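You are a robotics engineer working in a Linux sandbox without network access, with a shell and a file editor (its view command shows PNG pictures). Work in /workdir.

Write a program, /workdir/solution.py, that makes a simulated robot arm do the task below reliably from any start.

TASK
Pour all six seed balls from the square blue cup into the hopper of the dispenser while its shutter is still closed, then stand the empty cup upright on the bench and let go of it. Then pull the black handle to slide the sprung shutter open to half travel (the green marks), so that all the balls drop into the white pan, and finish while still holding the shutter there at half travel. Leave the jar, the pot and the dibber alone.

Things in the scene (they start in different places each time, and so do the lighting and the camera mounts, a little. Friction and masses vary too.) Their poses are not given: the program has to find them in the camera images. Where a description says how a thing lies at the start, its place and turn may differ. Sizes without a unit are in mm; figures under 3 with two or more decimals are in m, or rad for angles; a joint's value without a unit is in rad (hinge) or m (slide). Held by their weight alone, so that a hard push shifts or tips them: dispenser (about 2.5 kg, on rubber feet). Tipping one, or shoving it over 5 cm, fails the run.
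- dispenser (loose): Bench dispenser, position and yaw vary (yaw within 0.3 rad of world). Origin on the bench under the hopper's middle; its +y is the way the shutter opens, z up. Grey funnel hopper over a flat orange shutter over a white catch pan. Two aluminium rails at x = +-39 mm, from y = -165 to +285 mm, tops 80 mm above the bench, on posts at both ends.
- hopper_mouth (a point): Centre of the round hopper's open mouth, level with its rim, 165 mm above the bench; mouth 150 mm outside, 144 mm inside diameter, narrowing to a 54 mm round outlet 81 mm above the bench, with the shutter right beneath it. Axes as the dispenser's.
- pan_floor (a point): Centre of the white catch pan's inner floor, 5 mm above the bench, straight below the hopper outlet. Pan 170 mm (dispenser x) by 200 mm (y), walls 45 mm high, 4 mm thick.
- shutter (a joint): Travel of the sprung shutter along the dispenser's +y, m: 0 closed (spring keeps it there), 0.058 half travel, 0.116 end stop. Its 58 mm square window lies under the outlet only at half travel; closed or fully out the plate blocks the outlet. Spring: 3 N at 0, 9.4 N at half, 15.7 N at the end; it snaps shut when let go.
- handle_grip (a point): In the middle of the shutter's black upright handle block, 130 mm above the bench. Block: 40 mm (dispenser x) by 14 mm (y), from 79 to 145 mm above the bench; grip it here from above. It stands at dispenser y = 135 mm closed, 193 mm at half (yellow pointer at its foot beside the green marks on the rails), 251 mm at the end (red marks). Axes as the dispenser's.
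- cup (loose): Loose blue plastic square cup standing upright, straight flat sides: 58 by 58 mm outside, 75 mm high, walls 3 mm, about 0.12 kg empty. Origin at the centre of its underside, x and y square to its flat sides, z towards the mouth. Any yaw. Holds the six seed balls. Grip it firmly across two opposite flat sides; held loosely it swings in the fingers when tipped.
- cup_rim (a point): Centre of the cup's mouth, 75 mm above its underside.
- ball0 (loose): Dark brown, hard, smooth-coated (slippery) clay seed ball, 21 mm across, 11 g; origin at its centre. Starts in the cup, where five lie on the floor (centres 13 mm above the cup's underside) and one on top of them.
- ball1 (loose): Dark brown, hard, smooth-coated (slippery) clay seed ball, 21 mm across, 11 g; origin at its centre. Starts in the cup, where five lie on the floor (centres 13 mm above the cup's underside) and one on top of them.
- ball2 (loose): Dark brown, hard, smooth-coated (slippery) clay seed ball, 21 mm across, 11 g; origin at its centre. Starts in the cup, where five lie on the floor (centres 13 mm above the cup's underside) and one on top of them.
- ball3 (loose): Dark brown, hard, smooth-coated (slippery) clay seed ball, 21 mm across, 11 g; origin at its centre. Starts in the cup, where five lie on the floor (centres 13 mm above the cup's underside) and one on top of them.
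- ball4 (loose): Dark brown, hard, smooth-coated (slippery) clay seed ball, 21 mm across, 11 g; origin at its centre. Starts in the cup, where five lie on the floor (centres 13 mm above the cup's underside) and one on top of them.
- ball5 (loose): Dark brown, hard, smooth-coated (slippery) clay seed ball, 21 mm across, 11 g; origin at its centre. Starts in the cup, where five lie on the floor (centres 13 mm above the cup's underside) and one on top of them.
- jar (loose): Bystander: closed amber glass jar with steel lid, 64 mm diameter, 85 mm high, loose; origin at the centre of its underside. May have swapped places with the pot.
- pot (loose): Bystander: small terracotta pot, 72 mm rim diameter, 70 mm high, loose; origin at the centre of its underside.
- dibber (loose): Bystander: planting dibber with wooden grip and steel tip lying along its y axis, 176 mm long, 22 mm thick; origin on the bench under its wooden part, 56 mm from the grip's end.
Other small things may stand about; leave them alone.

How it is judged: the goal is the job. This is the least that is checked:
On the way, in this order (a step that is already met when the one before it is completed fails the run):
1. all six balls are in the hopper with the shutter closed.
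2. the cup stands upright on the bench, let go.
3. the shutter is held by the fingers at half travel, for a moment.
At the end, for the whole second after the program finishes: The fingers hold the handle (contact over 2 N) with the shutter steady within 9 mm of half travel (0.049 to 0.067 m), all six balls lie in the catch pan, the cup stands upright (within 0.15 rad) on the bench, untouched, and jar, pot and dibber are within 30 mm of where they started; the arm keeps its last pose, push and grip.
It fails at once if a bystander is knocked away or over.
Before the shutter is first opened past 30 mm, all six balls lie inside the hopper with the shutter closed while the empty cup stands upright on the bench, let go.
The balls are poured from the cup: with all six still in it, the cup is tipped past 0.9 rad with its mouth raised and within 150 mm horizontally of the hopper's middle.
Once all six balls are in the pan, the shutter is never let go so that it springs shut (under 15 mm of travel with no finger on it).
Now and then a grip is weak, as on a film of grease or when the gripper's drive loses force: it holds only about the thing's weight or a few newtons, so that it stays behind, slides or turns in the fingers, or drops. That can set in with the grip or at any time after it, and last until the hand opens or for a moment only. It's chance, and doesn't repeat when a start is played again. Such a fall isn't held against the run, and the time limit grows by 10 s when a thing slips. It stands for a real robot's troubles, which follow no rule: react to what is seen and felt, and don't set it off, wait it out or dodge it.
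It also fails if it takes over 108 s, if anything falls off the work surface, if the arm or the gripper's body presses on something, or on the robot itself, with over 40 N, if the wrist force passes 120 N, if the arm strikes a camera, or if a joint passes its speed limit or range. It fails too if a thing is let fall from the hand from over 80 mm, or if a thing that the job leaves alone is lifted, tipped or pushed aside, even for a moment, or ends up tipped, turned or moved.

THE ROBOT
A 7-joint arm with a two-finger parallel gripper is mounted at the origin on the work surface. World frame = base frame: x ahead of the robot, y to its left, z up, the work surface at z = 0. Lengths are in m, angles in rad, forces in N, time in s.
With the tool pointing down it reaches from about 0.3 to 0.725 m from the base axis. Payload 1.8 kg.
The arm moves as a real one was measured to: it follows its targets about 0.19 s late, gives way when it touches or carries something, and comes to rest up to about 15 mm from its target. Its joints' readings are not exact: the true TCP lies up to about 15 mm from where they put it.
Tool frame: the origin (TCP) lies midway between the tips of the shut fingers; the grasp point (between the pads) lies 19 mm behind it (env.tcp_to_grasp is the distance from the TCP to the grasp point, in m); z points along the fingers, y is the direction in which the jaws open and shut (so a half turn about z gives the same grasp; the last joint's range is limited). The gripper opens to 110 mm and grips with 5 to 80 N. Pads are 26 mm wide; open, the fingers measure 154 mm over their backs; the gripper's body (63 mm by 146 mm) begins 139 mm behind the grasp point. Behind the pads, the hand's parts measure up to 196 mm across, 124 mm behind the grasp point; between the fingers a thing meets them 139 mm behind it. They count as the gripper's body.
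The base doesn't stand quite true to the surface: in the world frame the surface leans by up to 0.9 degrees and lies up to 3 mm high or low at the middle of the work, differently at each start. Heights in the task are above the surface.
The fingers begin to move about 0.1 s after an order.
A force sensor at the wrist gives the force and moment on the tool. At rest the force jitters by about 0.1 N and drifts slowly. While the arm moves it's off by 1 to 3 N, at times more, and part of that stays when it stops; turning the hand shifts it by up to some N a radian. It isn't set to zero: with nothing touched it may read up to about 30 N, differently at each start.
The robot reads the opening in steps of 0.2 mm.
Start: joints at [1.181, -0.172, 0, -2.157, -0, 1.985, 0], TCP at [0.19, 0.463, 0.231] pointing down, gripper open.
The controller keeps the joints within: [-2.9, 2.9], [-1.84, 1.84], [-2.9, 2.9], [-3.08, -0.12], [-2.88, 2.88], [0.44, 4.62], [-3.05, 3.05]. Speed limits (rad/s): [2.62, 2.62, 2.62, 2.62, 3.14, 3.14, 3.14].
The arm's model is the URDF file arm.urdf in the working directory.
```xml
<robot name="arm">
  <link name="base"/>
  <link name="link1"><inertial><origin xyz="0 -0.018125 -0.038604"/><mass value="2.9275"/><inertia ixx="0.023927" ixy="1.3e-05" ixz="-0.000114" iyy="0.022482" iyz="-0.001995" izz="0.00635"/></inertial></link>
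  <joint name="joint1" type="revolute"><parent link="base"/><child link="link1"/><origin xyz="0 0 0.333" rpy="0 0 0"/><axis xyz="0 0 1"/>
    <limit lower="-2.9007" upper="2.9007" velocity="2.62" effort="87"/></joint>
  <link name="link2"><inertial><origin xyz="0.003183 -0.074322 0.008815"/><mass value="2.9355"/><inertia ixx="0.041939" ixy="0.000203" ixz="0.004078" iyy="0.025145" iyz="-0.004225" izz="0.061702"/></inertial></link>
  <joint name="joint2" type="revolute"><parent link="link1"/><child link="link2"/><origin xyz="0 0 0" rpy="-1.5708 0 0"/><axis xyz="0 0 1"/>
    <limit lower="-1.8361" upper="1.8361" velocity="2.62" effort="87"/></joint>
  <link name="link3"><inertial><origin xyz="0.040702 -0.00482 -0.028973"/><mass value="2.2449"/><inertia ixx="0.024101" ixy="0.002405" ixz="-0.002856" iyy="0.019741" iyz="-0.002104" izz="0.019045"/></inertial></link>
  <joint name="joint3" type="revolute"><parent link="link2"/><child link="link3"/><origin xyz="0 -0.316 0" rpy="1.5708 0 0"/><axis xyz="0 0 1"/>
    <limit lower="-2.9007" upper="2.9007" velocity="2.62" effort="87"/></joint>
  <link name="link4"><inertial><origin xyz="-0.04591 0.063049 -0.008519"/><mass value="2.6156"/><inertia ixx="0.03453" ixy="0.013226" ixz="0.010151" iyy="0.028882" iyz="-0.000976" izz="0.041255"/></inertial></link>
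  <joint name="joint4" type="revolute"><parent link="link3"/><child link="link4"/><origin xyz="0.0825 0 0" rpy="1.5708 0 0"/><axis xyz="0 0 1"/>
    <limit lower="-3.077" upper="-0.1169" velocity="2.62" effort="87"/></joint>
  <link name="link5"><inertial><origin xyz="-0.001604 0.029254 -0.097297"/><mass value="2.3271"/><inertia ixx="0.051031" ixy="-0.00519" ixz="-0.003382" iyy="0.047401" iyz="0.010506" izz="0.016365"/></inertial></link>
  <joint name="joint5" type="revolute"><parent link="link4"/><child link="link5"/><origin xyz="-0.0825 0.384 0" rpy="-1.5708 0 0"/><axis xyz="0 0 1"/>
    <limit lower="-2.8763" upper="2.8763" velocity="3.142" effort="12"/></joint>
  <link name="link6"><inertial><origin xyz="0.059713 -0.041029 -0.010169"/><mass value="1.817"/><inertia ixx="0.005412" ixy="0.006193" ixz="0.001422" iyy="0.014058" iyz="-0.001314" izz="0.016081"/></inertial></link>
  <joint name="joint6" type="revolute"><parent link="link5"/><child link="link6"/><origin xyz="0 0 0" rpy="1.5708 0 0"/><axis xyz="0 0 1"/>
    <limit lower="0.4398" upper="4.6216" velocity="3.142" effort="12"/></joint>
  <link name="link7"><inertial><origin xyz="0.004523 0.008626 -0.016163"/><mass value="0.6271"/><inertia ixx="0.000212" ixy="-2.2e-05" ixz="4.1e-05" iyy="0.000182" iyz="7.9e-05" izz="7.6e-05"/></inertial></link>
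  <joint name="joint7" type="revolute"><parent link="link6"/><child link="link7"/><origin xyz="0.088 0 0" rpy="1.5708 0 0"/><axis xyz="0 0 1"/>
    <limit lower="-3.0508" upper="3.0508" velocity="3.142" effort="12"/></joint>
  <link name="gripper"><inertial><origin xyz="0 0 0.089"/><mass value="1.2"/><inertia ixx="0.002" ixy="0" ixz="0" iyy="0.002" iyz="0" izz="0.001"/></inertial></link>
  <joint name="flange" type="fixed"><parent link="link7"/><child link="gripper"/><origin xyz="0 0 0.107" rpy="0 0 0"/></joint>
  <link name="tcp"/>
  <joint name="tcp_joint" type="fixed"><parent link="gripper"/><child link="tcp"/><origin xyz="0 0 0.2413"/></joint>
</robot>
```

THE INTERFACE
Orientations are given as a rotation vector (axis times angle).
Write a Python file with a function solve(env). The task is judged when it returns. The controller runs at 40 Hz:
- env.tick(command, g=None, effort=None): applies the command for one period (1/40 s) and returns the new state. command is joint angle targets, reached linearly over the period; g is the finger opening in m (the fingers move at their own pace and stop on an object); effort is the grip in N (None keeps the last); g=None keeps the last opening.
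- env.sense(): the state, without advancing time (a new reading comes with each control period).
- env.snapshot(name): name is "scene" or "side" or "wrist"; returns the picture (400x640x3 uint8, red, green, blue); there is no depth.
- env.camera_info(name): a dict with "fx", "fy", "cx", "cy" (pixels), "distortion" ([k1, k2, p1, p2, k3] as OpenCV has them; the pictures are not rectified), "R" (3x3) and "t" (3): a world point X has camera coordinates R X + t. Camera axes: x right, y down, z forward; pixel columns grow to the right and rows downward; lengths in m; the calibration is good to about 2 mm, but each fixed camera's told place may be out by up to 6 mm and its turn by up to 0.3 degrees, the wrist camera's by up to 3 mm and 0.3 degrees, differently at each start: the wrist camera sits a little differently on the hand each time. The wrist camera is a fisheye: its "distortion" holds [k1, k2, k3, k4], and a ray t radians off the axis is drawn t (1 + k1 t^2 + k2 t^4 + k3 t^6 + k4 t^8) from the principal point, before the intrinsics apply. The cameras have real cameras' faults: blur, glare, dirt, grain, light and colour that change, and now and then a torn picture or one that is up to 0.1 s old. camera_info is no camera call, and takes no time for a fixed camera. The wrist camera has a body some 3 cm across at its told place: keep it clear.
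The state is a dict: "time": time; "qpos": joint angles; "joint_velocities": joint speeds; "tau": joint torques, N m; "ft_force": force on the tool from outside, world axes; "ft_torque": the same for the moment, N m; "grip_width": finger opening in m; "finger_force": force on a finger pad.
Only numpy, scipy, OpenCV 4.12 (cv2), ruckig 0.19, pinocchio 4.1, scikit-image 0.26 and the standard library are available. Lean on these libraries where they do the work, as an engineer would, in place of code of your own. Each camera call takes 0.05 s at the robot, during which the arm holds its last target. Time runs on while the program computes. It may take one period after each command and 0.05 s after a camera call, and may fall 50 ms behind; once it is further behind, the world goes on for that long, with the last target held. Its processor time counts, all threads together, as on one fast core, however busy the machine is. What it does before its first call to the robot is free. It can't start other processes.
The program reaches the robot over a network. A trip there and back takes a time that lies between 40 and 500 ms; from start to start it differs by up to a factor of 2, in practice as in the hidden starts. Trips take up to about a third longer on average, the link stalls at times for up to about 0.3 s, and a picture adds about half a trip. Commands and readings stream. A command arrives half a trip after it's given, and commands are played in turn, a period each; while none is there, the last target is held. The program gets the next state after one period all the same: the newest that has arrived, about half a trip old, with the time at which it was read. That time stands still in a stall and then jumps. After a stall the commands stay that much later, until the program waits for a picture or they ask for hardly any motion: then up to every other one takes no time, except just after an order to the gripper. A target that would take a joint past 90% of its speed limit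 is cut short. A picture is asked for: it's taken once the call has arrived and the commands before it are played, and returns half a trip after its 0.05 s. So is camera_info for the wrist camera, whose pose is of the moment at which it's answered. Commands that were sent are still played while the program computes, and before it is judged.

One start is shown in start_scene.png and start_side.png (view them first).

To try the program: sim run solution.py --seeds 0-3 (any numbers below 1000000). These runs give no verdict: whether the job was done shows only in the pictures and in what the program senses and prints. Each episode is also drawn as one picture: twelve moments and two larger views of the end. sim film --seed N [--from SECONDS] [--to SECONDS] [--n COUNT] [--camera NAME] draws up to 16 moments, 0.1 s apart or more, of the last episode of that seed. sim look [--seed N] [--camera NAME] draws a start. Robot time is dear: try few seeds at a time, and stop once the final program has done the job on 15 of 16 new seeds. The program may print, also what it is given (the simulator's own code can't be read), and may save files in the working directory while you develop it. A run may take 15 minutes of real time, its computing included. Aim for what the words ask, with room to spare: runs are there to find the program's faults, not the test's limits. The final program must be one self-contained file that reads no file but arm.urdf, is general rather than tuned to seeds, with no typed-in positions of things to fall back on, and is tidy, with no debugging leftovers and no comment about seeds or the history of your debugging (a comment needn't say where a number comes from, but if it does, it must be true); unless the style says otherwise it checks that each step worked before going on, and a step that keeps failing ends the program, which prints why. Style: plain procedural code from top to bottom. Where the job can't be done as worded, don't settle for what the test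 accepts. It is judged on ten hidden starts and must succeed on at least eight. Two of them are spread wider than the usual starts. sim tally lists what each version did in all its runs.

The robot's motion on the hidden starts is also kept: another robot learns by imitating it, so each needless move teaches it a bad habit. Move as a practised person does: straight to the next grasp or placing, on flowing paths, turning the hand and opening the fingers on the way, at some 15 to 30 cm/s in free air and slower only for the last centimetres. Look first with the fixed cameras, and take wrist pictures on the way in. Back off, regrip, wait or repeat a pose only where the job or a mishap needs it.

```bash
cd /workdir; ls -la; sim --help; cat arm.urdf | head -5; nproc; python --version
```

View /workdir/start_scene.png

View /workdir/start_side.png

```text
total 592
drwxr-xr-x  3 agent agent   4096 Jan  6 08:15 .
drwxr-xr-x 23 root  root    4096 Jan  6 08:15 ..
-rw-r--r--  1 agent agent   3548 Jan  1  1970 arm.urdf
drwxr-xr-x  2 agent agent   4096 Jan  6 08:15 pics
-rw-r--r--  1 agent agent 289344 Jan  1  1970 start_scene.png
-rw-r--r--  1 agent agent 297242 Jan  1  1970 start_side.png
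usage: sim [-h] {run,look,film,tally} ...

positional arguments:
  {run,look,film,tally}

options:
  -h, --help            show this help message and exit
<robot name="arm">
  <link name="base"/>
  <link name="link1"><inertial><origin xyz="0 -0.018125 -0.038604"/><mass value="2.9275"/><inertia ixx="0.023927" ixy="1.3e-05" ixz="-0.000114" iyy="0.022482" iyz="-0.001995" izz="0.00635"/></inertial></link>
  <joint name="joint1" type="revolute"><parent link="base"/><child link="link1"/><origin xyz="0 0 0.333" rpy="0 0 0"/><axis xyz="0 0 1"/>
    <limit lower="-2.9007" upper="2.9007" velocity="2.62" effort="87"/></joint>
4
Python 3.13.15
```

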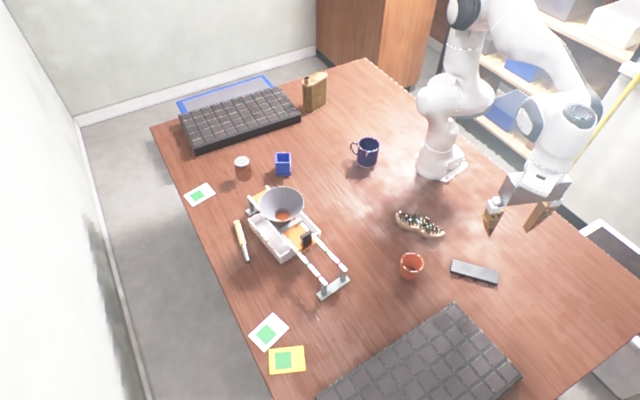

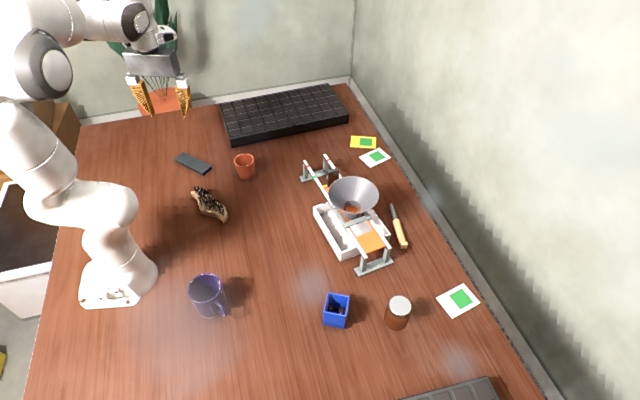

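```bash
cd /workdir; for c in run look film tally; do sim $c --help; done; ls pics; sim tally; python -c "import cv2,pinocchio,ruckig,skimage,scipy;print('ok')"; python -c "import matplotlib; print('mpl')"; python -c "import mujoco"
```

```text
usage: sim run [-h] [--seeds SEEDS] [--film] program

positional arguments:
  program

options:
  -h, --help     show this help message and exit
  --seeds SEEDS
  --film
usage: sim look [-h] [--seed SEED] [--camera CAMERA]

options:
  -h, --help       show this help message and exit
  --seed SEED
  --camera CAMERA
usage: sim film [-h] [--seed SEED] [--from START] [--to STOP] [--n N]
                [--camera CAMERA]

options:
  -h, --help       show this help message and exit
  --seed SEED
  --from START
  --to STOP
  --n N
  --camera CAMERA
usage: sim tally [-h] [program]

positional arguments:
  program

options:
  -h, --help  show this help message and exit
no runs yet
ok
Traceback (most recent call last):
  File "<string>", line 1, in <module>
    import matplotlib; print('mpl')
    ^^^^^^^^^^^^^^^^^
ModuleNotFoundError: No module named 'matplotlib'
```

```bash
cd /workdir; for s in 0 1 2 3; do sim look --seed $s; done; sim look --seed 0 --camera wrist; ls pics; pip list 2>/dev/null
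```

```text
picture: /workdir/pics/look_1.png
picture: /workdir/pics/look_2.png
picture: /workdir/pics/look_3.png
picture: /workdir/pics/look_4.png
picture: /workdir/pics/look_5.png
look_1.png
look_2.png
look_3.png
look_4.png
look_5.png
```

View /workdir/pics/look_1.png

View /workdir/pics/look_2.png

View /workdir/pics/look_5.png

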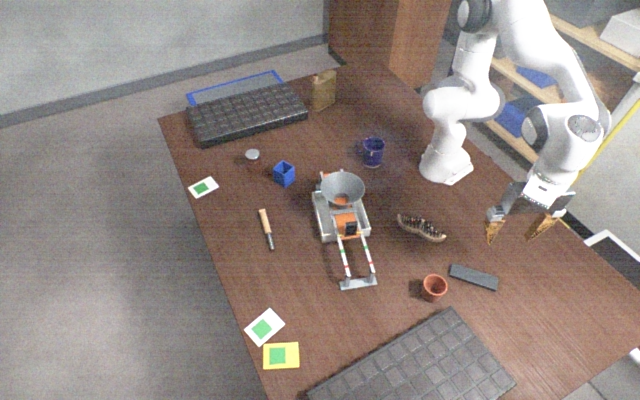

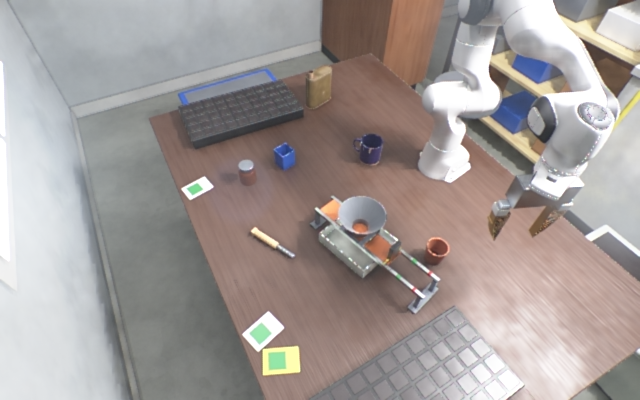

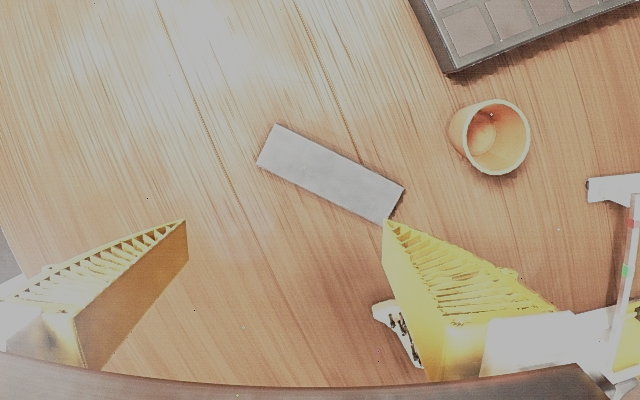

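```bash
cd /workdir; mkdir -p data dev; cat > dev/grab.py <<'E'
import numpy as np, pickle, os, time
def solve(env):
    out={}
    s=env.sense(); out['state']=s
    for n in ['scene','side','wrist']:
        out[n]=[env.snapshot(n) for _ in range(2)]
        out[n+'_info']=env.camera_info(n)
        print(n, env.sense()['time'])
    k=len([f for f in os.listdir('data') if f.startswith('start')])
    pickle.dump(out,open('data/start_%d.pkl'%time.time_ns(),'wb'))
    print(s, env.tcp_to_grasp, [a for a in dir(env) if not a.startswith('_')])
    for n in ['scene','side','wrist']: print(out[n+'_info'])
E
time sim run dev/grab.py --seeds 0-1; ls data pics
```

```text
seed 0: ran (2.83 s)
  peaks (forces smoothed over 0.04 s; joint_speed as a share of its limit): {'wrist_N': 0.04, 'joint_speed': 0.0}
  printed:
    scene 0.3917
    side 0.8583
    wrist 1.475
    {'time': 0.0, 'qpos': array([ 1.18099599e+00, -1.72803460e-01, -3.68184823e-05, -2.15787210e+00,
            2.21236583e-07,  1.98507982e+00,  7.88813283e-06]), 'joint_velocities': array([-0.00195083, -0.00093018, -0.00205701, -0.00029149,  0.00067562,
            0.00352623,  0.00032266]), 'tau': array([ -0.09731361, -27.12617157,  -0.28285033,  25.10528227,
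             0.75634841,   2.61594772,   0.04615874]), 'ft_force': array([  4.4002638 ,   8.57371846, -14.36840392]), 'ft_torque': array([ 0.20487907, -0.27187708, -0.10075349]), 'finger_force': 0.0, 'grip_width': 0.11050000000000001} 0.0189 ['IKError', 'camera_info', 'sense', 'snapshot', 'tcp_to_grasp', 'tick']
    {'fx': 393.66, 'fy': 392.64, 'cx': 311.07, 'cy': 201.75, 'distortion': array([-0.05142,  0.05377, -0.00019,  0.00067, -0.01749]), 'R': array([[-0.89264263,  0.45060748,  0.01191815],
           [ 0.34345524,  0.69702472, -0.62944026],
           [-0.29193774, -0.55777185, -0.77695747]]), 't': array([ 0.50235283, -0.127446  ,  1.60647557])}
    {'fx': 388.57, 'fy': 388.52, 'cx': 314.81, 'cy': 204.15, 'distortion': array([-0.04981,  0.05189, -0.00034,  0.00079, -0.01515]), 'R': array([[ 0.95430216, -0.29883824,  0.00175968],
           [-0.22076738, -0.70893697, -0.66982844],
           [ 0.20141785,  0.63883025, -0.74251381]]), 't': array([-0.56159474,  0.20149464,  1.11573864])}
    {'fx': 419.3, 'fy': 419.0, 'cx': 319.5, 'cy': 199.5, 'distortion': array([-0.012,  0.   ,  0.   ,  0.   ]), 'R': array([[ 9.24601482e-01, -3.80935765e-01,  2.04785811e-04],
           [-3.72696307e-01, -9.04491329e-01,  2.07347287e-01],
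           [-7.88007704e-02, -1.91789932e-01, -9.78267377e-01]]), 't': array([-0.02072456,  0.46193954,  0.56095555])}
seed 1: ran (2.96 s)
  peaks (forces smoothed over 0.04 s; joint_speed as a share of its limit): {'wrist_N': 0.04, 'joint_speed': 0.0}
  printed:
    scene 0.4333
    side 0.9333
    wrist 1.5917
    {'time': 0.0, 'qpos': array([ 1.18100074e+00, -1.72785204e-01, -1.00849507e-05, -2.15786396e+00,
            1.29055607e-06,  1.98509767e+00, -2.06083848e-06]), 'joint_velocities': array([-0.00183188,  0.00035146,  0.00234172,  0.00196098,  0.00110588,
            0.00171069,  0.00074917]), 'tau': array([ -0.31999602, -26.73023285,  -0.54268719,  25.19963112,
             0.75588757,   2.66029928,   0.04603011]), 'ft_force': array([ 1.30893021, -8.09057624, -3.70284785]), 'ft_torque': array([-0.0895681 ,  0.02599588, -0.09928345]), 'finger_force': 0.0, 'grip_width': 0.11050000000000001} 0.0189 ['IKError', 'camera_info', 'sense', 'snapshot', 'tcp_to_grasp', 'tick']
    {'fx': 393.66, 'fy': 392.64, 'cx': 311.07, 'cy': 201.75, 'distortion': array([-0.05142,  0.05377, -0.00019,  0.00067, -0.01749]), 'R': array([[-0.88434553,  0.46657928,  0.0153867 ],
           [ 0.34999535,  0.68446508, -0.63953953],
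           [-0.30892756, -0.56018865, -0.76860421]]), 't': array([ 0.49850452, -0.14463571,  1.57318992])}
    {'fx': 388.57, 'fy': 388.52, 'cx': 314.81, 'cy': 204.15, 'distortion': array([-0.04981,  0.05189, -0.00034,  0.00079, -0.01515]), 'R': array([[ 0.94569363, -0.32363395, -0.03040759],
           [-0.26430345, -0.71110958, -0.65151121],
           [ 0.18922802,  0.62416683, -0.75802937]]), 't': array([-0.54856693,  0.23091261,  1.12341928])}
    {'fx': 419.3, 'fy': 419.0, 'cx': 319.5, 'cy': 199.5, 'distortion': array([-0.012,  0.   ,  0.   ,  0.   ]), 'R': array([[ 9.24613997e-01, -3.80905384e-01,  2.10503476e-04],
           [-3.72668002e-01, -9.04503896e-01,  2.07343345e-01],
           [-7.87877954e-02, -1.91791007e-01, -9.78268211e-01]]), 't': array([-0.02072801,  0.46194663,  0.56095425])}
2 run
data:
start_1799223463312089231.pkl
start_1799223463338756414.pkl

pics:
look_1.png
look_2.png
look_3.png
look_4.png
look_5.png

real	0m8.820s
user	0m0.039s
sys	0m0.016s
```

```bash
cd /workdir; rm data/*; cat > dev/grab.py <<'E'
import numpy as np, pickle, os, time
def solve(env):
    out={}
    s=env.sense(); out['state']=s
    for n in ['scene','side']:
        out[n]=env.snapshot(n)
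        out[n+'_info']=env.camera_info(n)
    f='data/tmp_%d.pkl'%time.time_ns()
    pickle.dump(out,open(f,'wb'))
    print('FILE',f,env.sense()['time'])
E
cat > dev/ren.py <<'E'
import sys,re,os
seed=None
for l in sys.stdin:
    print(l,end='')
    m=re.match(r'seed (\d+)',l)
    if m: seed=int(m.group(1))
    m=re.search(r'FILE (\S+)',l)
    if m: os.rename(m.group(1),'data/%s_%d.pkl'%(sys.argv[1],seed))
E
time sim run dev/grab.py --seeds 0-23 | python dev/ren.py start | grep FILE; ls data pics
```

```text
    FILE data/tmp_1799223476939610515.pkl 0.3917
    FILE data/tmp_1799223477206514691.pkl 0.4333
    FILE data/tmp_1799223478051188412.pkl 0.4083
    FILE data/tmp_1799223478047017232.pkl 0.5417
    FILE data/tmp_1799223485109941113.pkl 0.5083
    FILE data/tmp_1799223485602701131.pkl 0.4333
    FILE data/tmp_1799223486903643995.pkl 0.5583
    FILE data/tmp_1799223486335714344.pkl 0.425
    FILE data/tmp_1799223492890759039.pkl 0.3917
    FILE data/tmp_1799223493757107166.pkl 0.45
    FILE data/tmp_1799223494189656765.pkl 0.575
    FILE data/tmp_1799223494989506523.pkl 0.525
    FILE data/tmp_1799223500522930932.pkl 0.4667
    FILE data/tmp_1799223501301100859.pkl 0.4167
    FILE data/tmp_1799223501494182180.pkl 0.4167
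    FILE data/tmp_1799223502795665507.pkl 0.3667
    FILE data/tmp_1799223508438781617.pkl 0.3833
    FILE data/tmp_1799223510113322751.pkl 0.575
    FILE data/tmp_1799223510244985468.pkl 0.6
    FILE data/tmp_1799223511698816207.pkl 0.5083
    FILE data/tmp_1799223516787005916.pkl 0.525
    FILE data/tmp_1799223518552302975.pkl 0.5333
    FILE data/tmp_1799223518079210360.pkl 0.4083
    FILE data/tmp_1799223519690768613.pkl 0.5
data:
start_0.pkl
start_1.pkl
start_10.pkl
start_11.pkl
start_12.pkl
start_13.pkl
start_14.pkl
start_15.pkl
start_16.pkl
start_17.pkl
start_18.pkl
start_19.pkl
start_2.pkl
start_20.pkl
start_21.pkl
start_22.pkl
start_23.pkl
start_3.pkl
start_4.pkl
start_5.pkl
start_6.pkl
start_7.pkl
start_8.pkl
start_9.pkl

pics:
look_1.png
look_2.png
look_3.png
look_4.png
look_5.png

real	0m48.196s
user	0m0.068s
sys	0m0.026s
```

```bash
cd /workdir; cat > dev/mont.py <<'E'
import pickle,numpy as np,cv2
for cam,box in [('scene',(170,110,490,350)),('side',(200,110,520,350))]:
  for part in range(2):
    ims=[]
    for s in range(12*part,12*part+12):
        d=pickle.load(open(f'data/start_{s}.pkl','rb'))
        im=d[cam][box[1]:box[3],box[0]:box[2],::-1]
        im=cv2.resize(im,None,fx=1.5,fy=1.5,interpolation=cv2.INTER_CUBIC)
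        cv2.putText(im,str(s),(5,20),0,0.7,(0,255,255),2)
        ims.append(im)
    cv2.imwrite(f'pics/m_{cam}{part}.png',np.vstack([np.hstack(ims[i*4:i*4+4]) for i in range(3)]))
E
python dev/mont.py
```

View /workdir/pics/m_scene0.png

View /workdir/pics/m_side0.png

View /workdir/pics/m_side1.png

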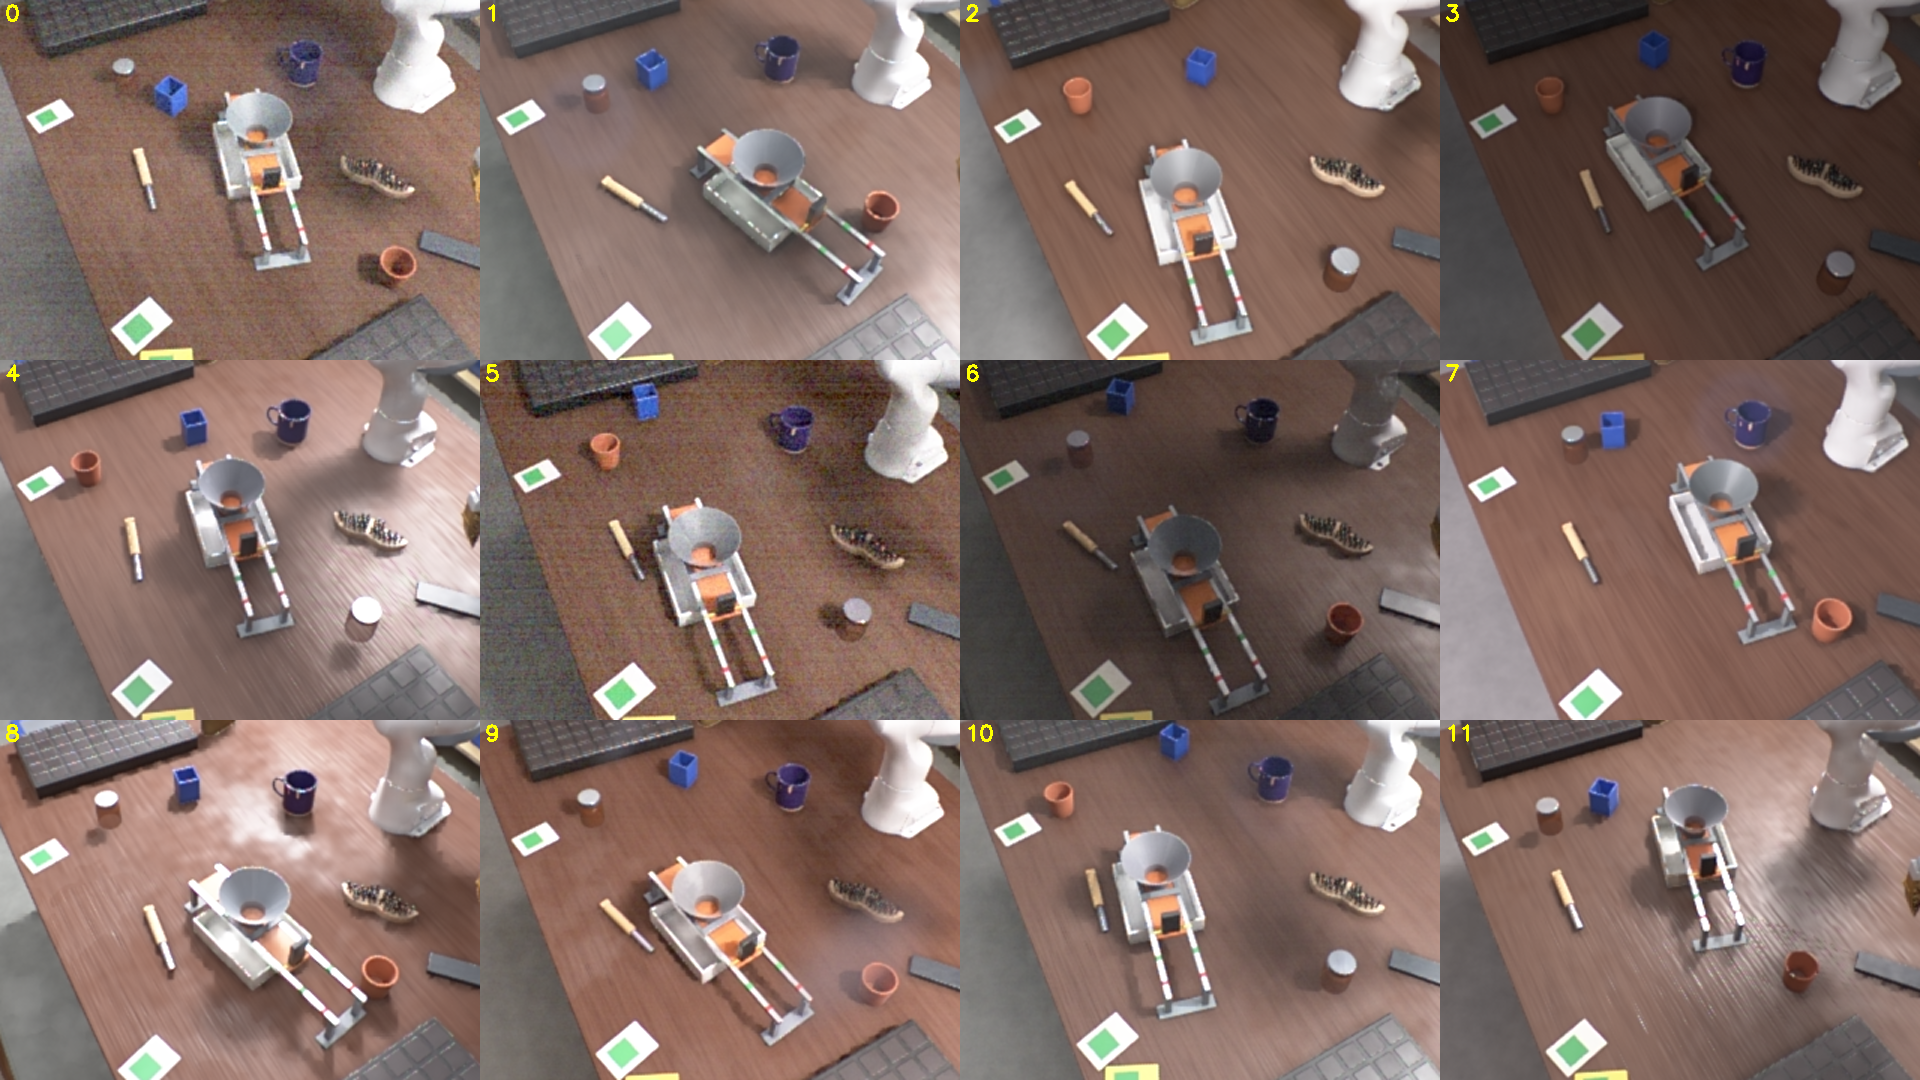

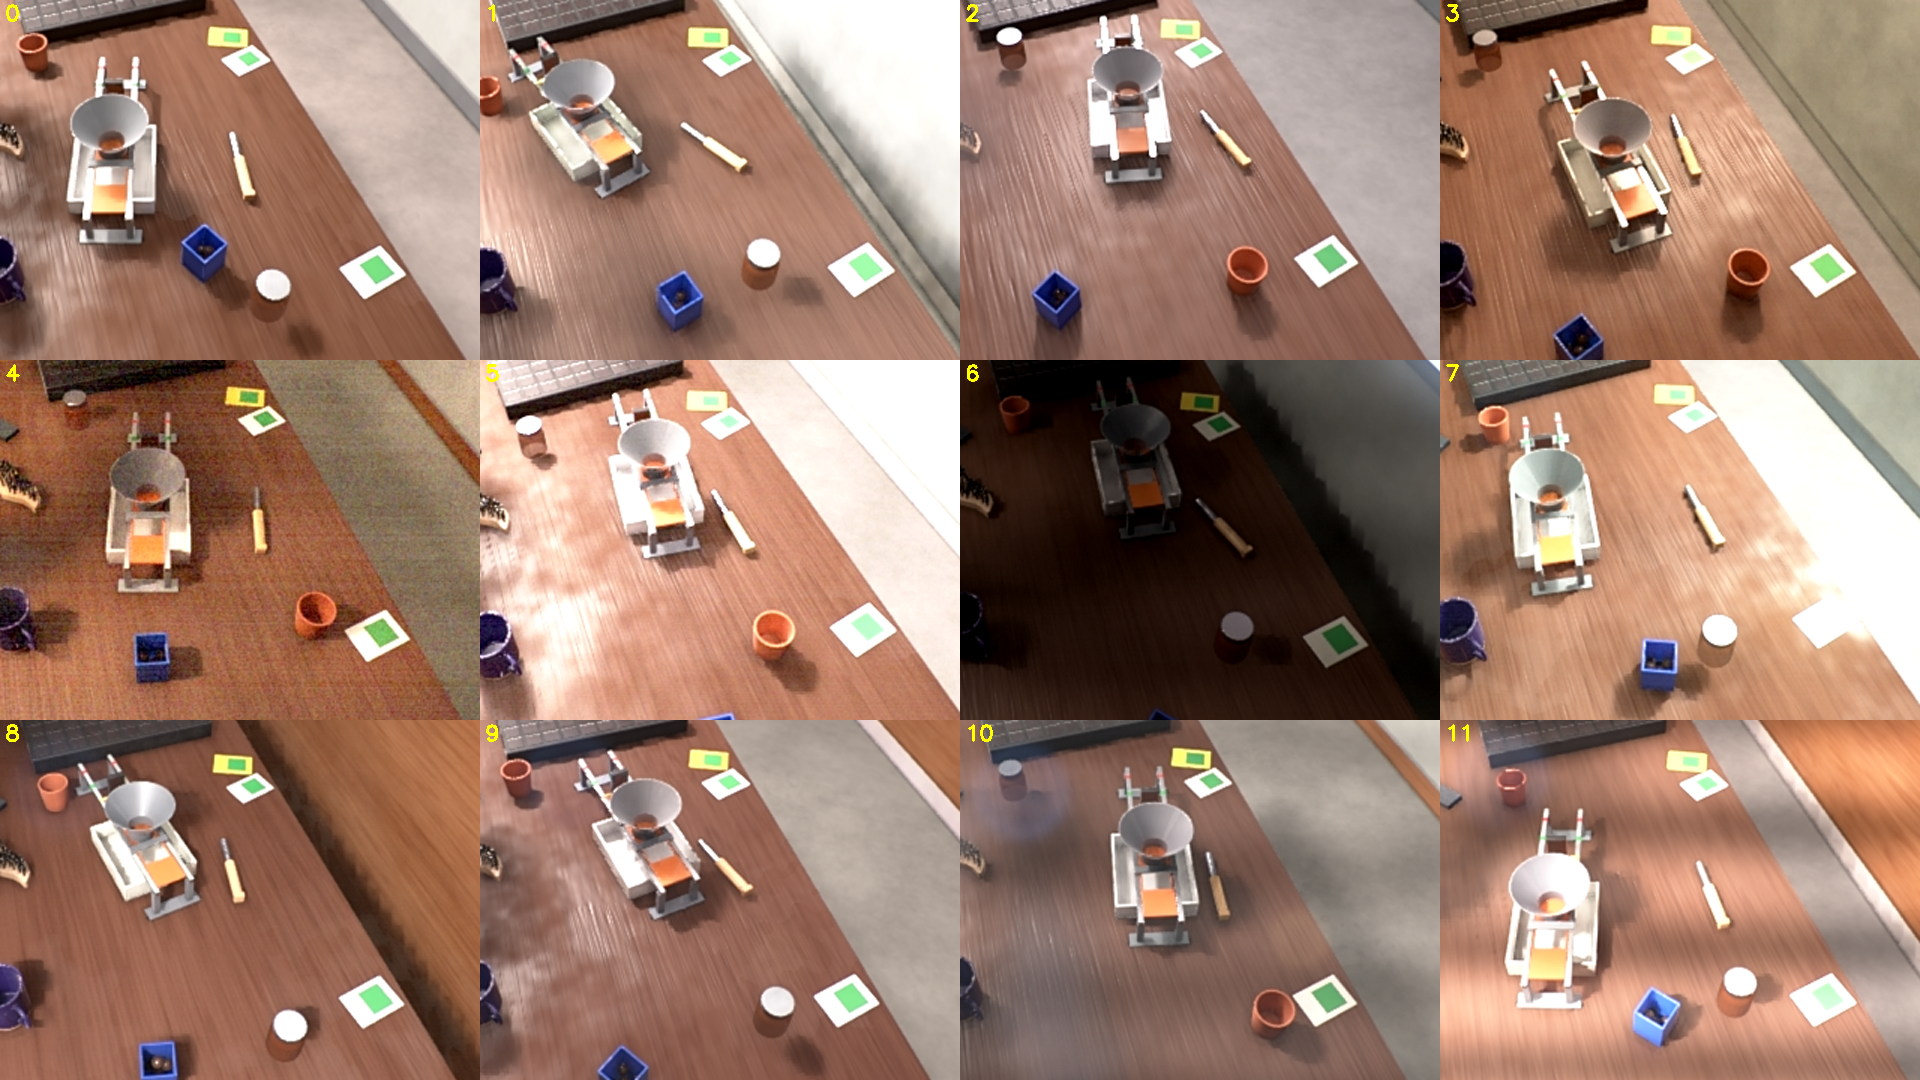

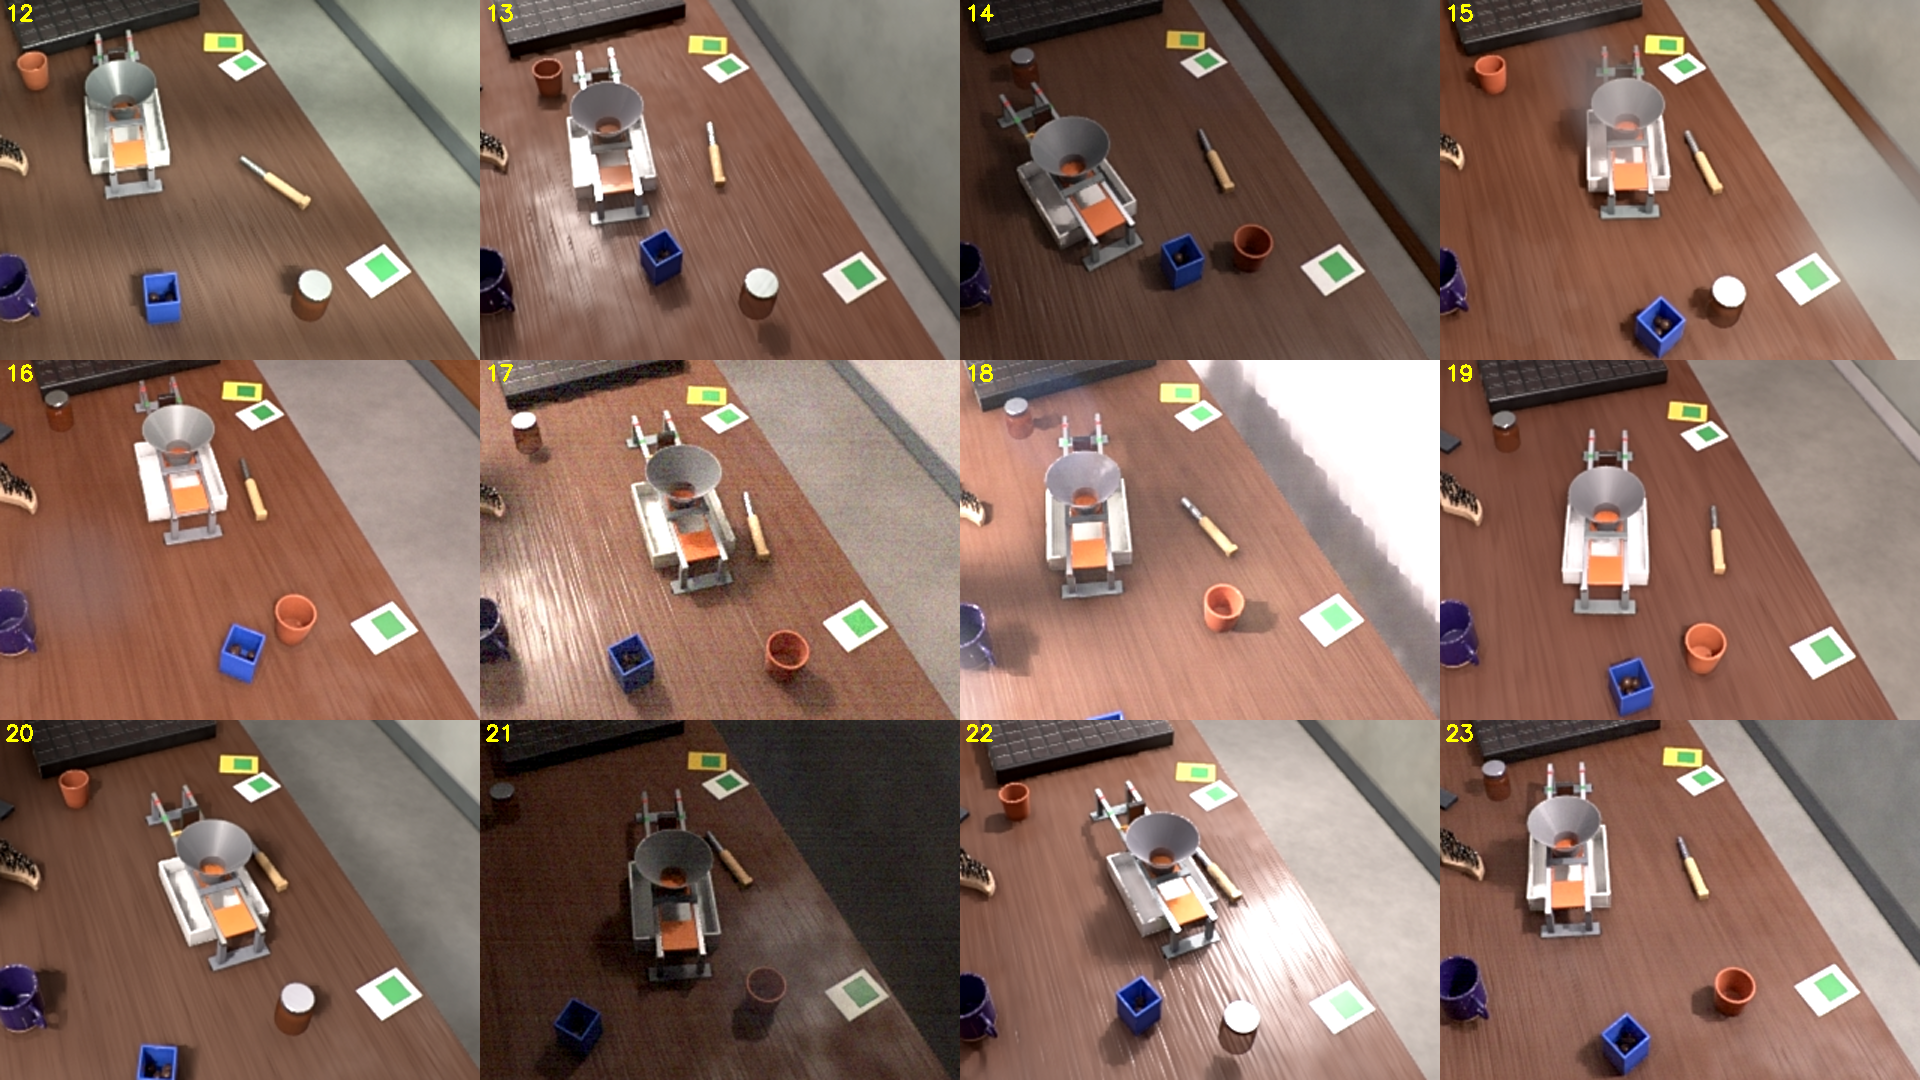

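View /workdir/pics/z.png

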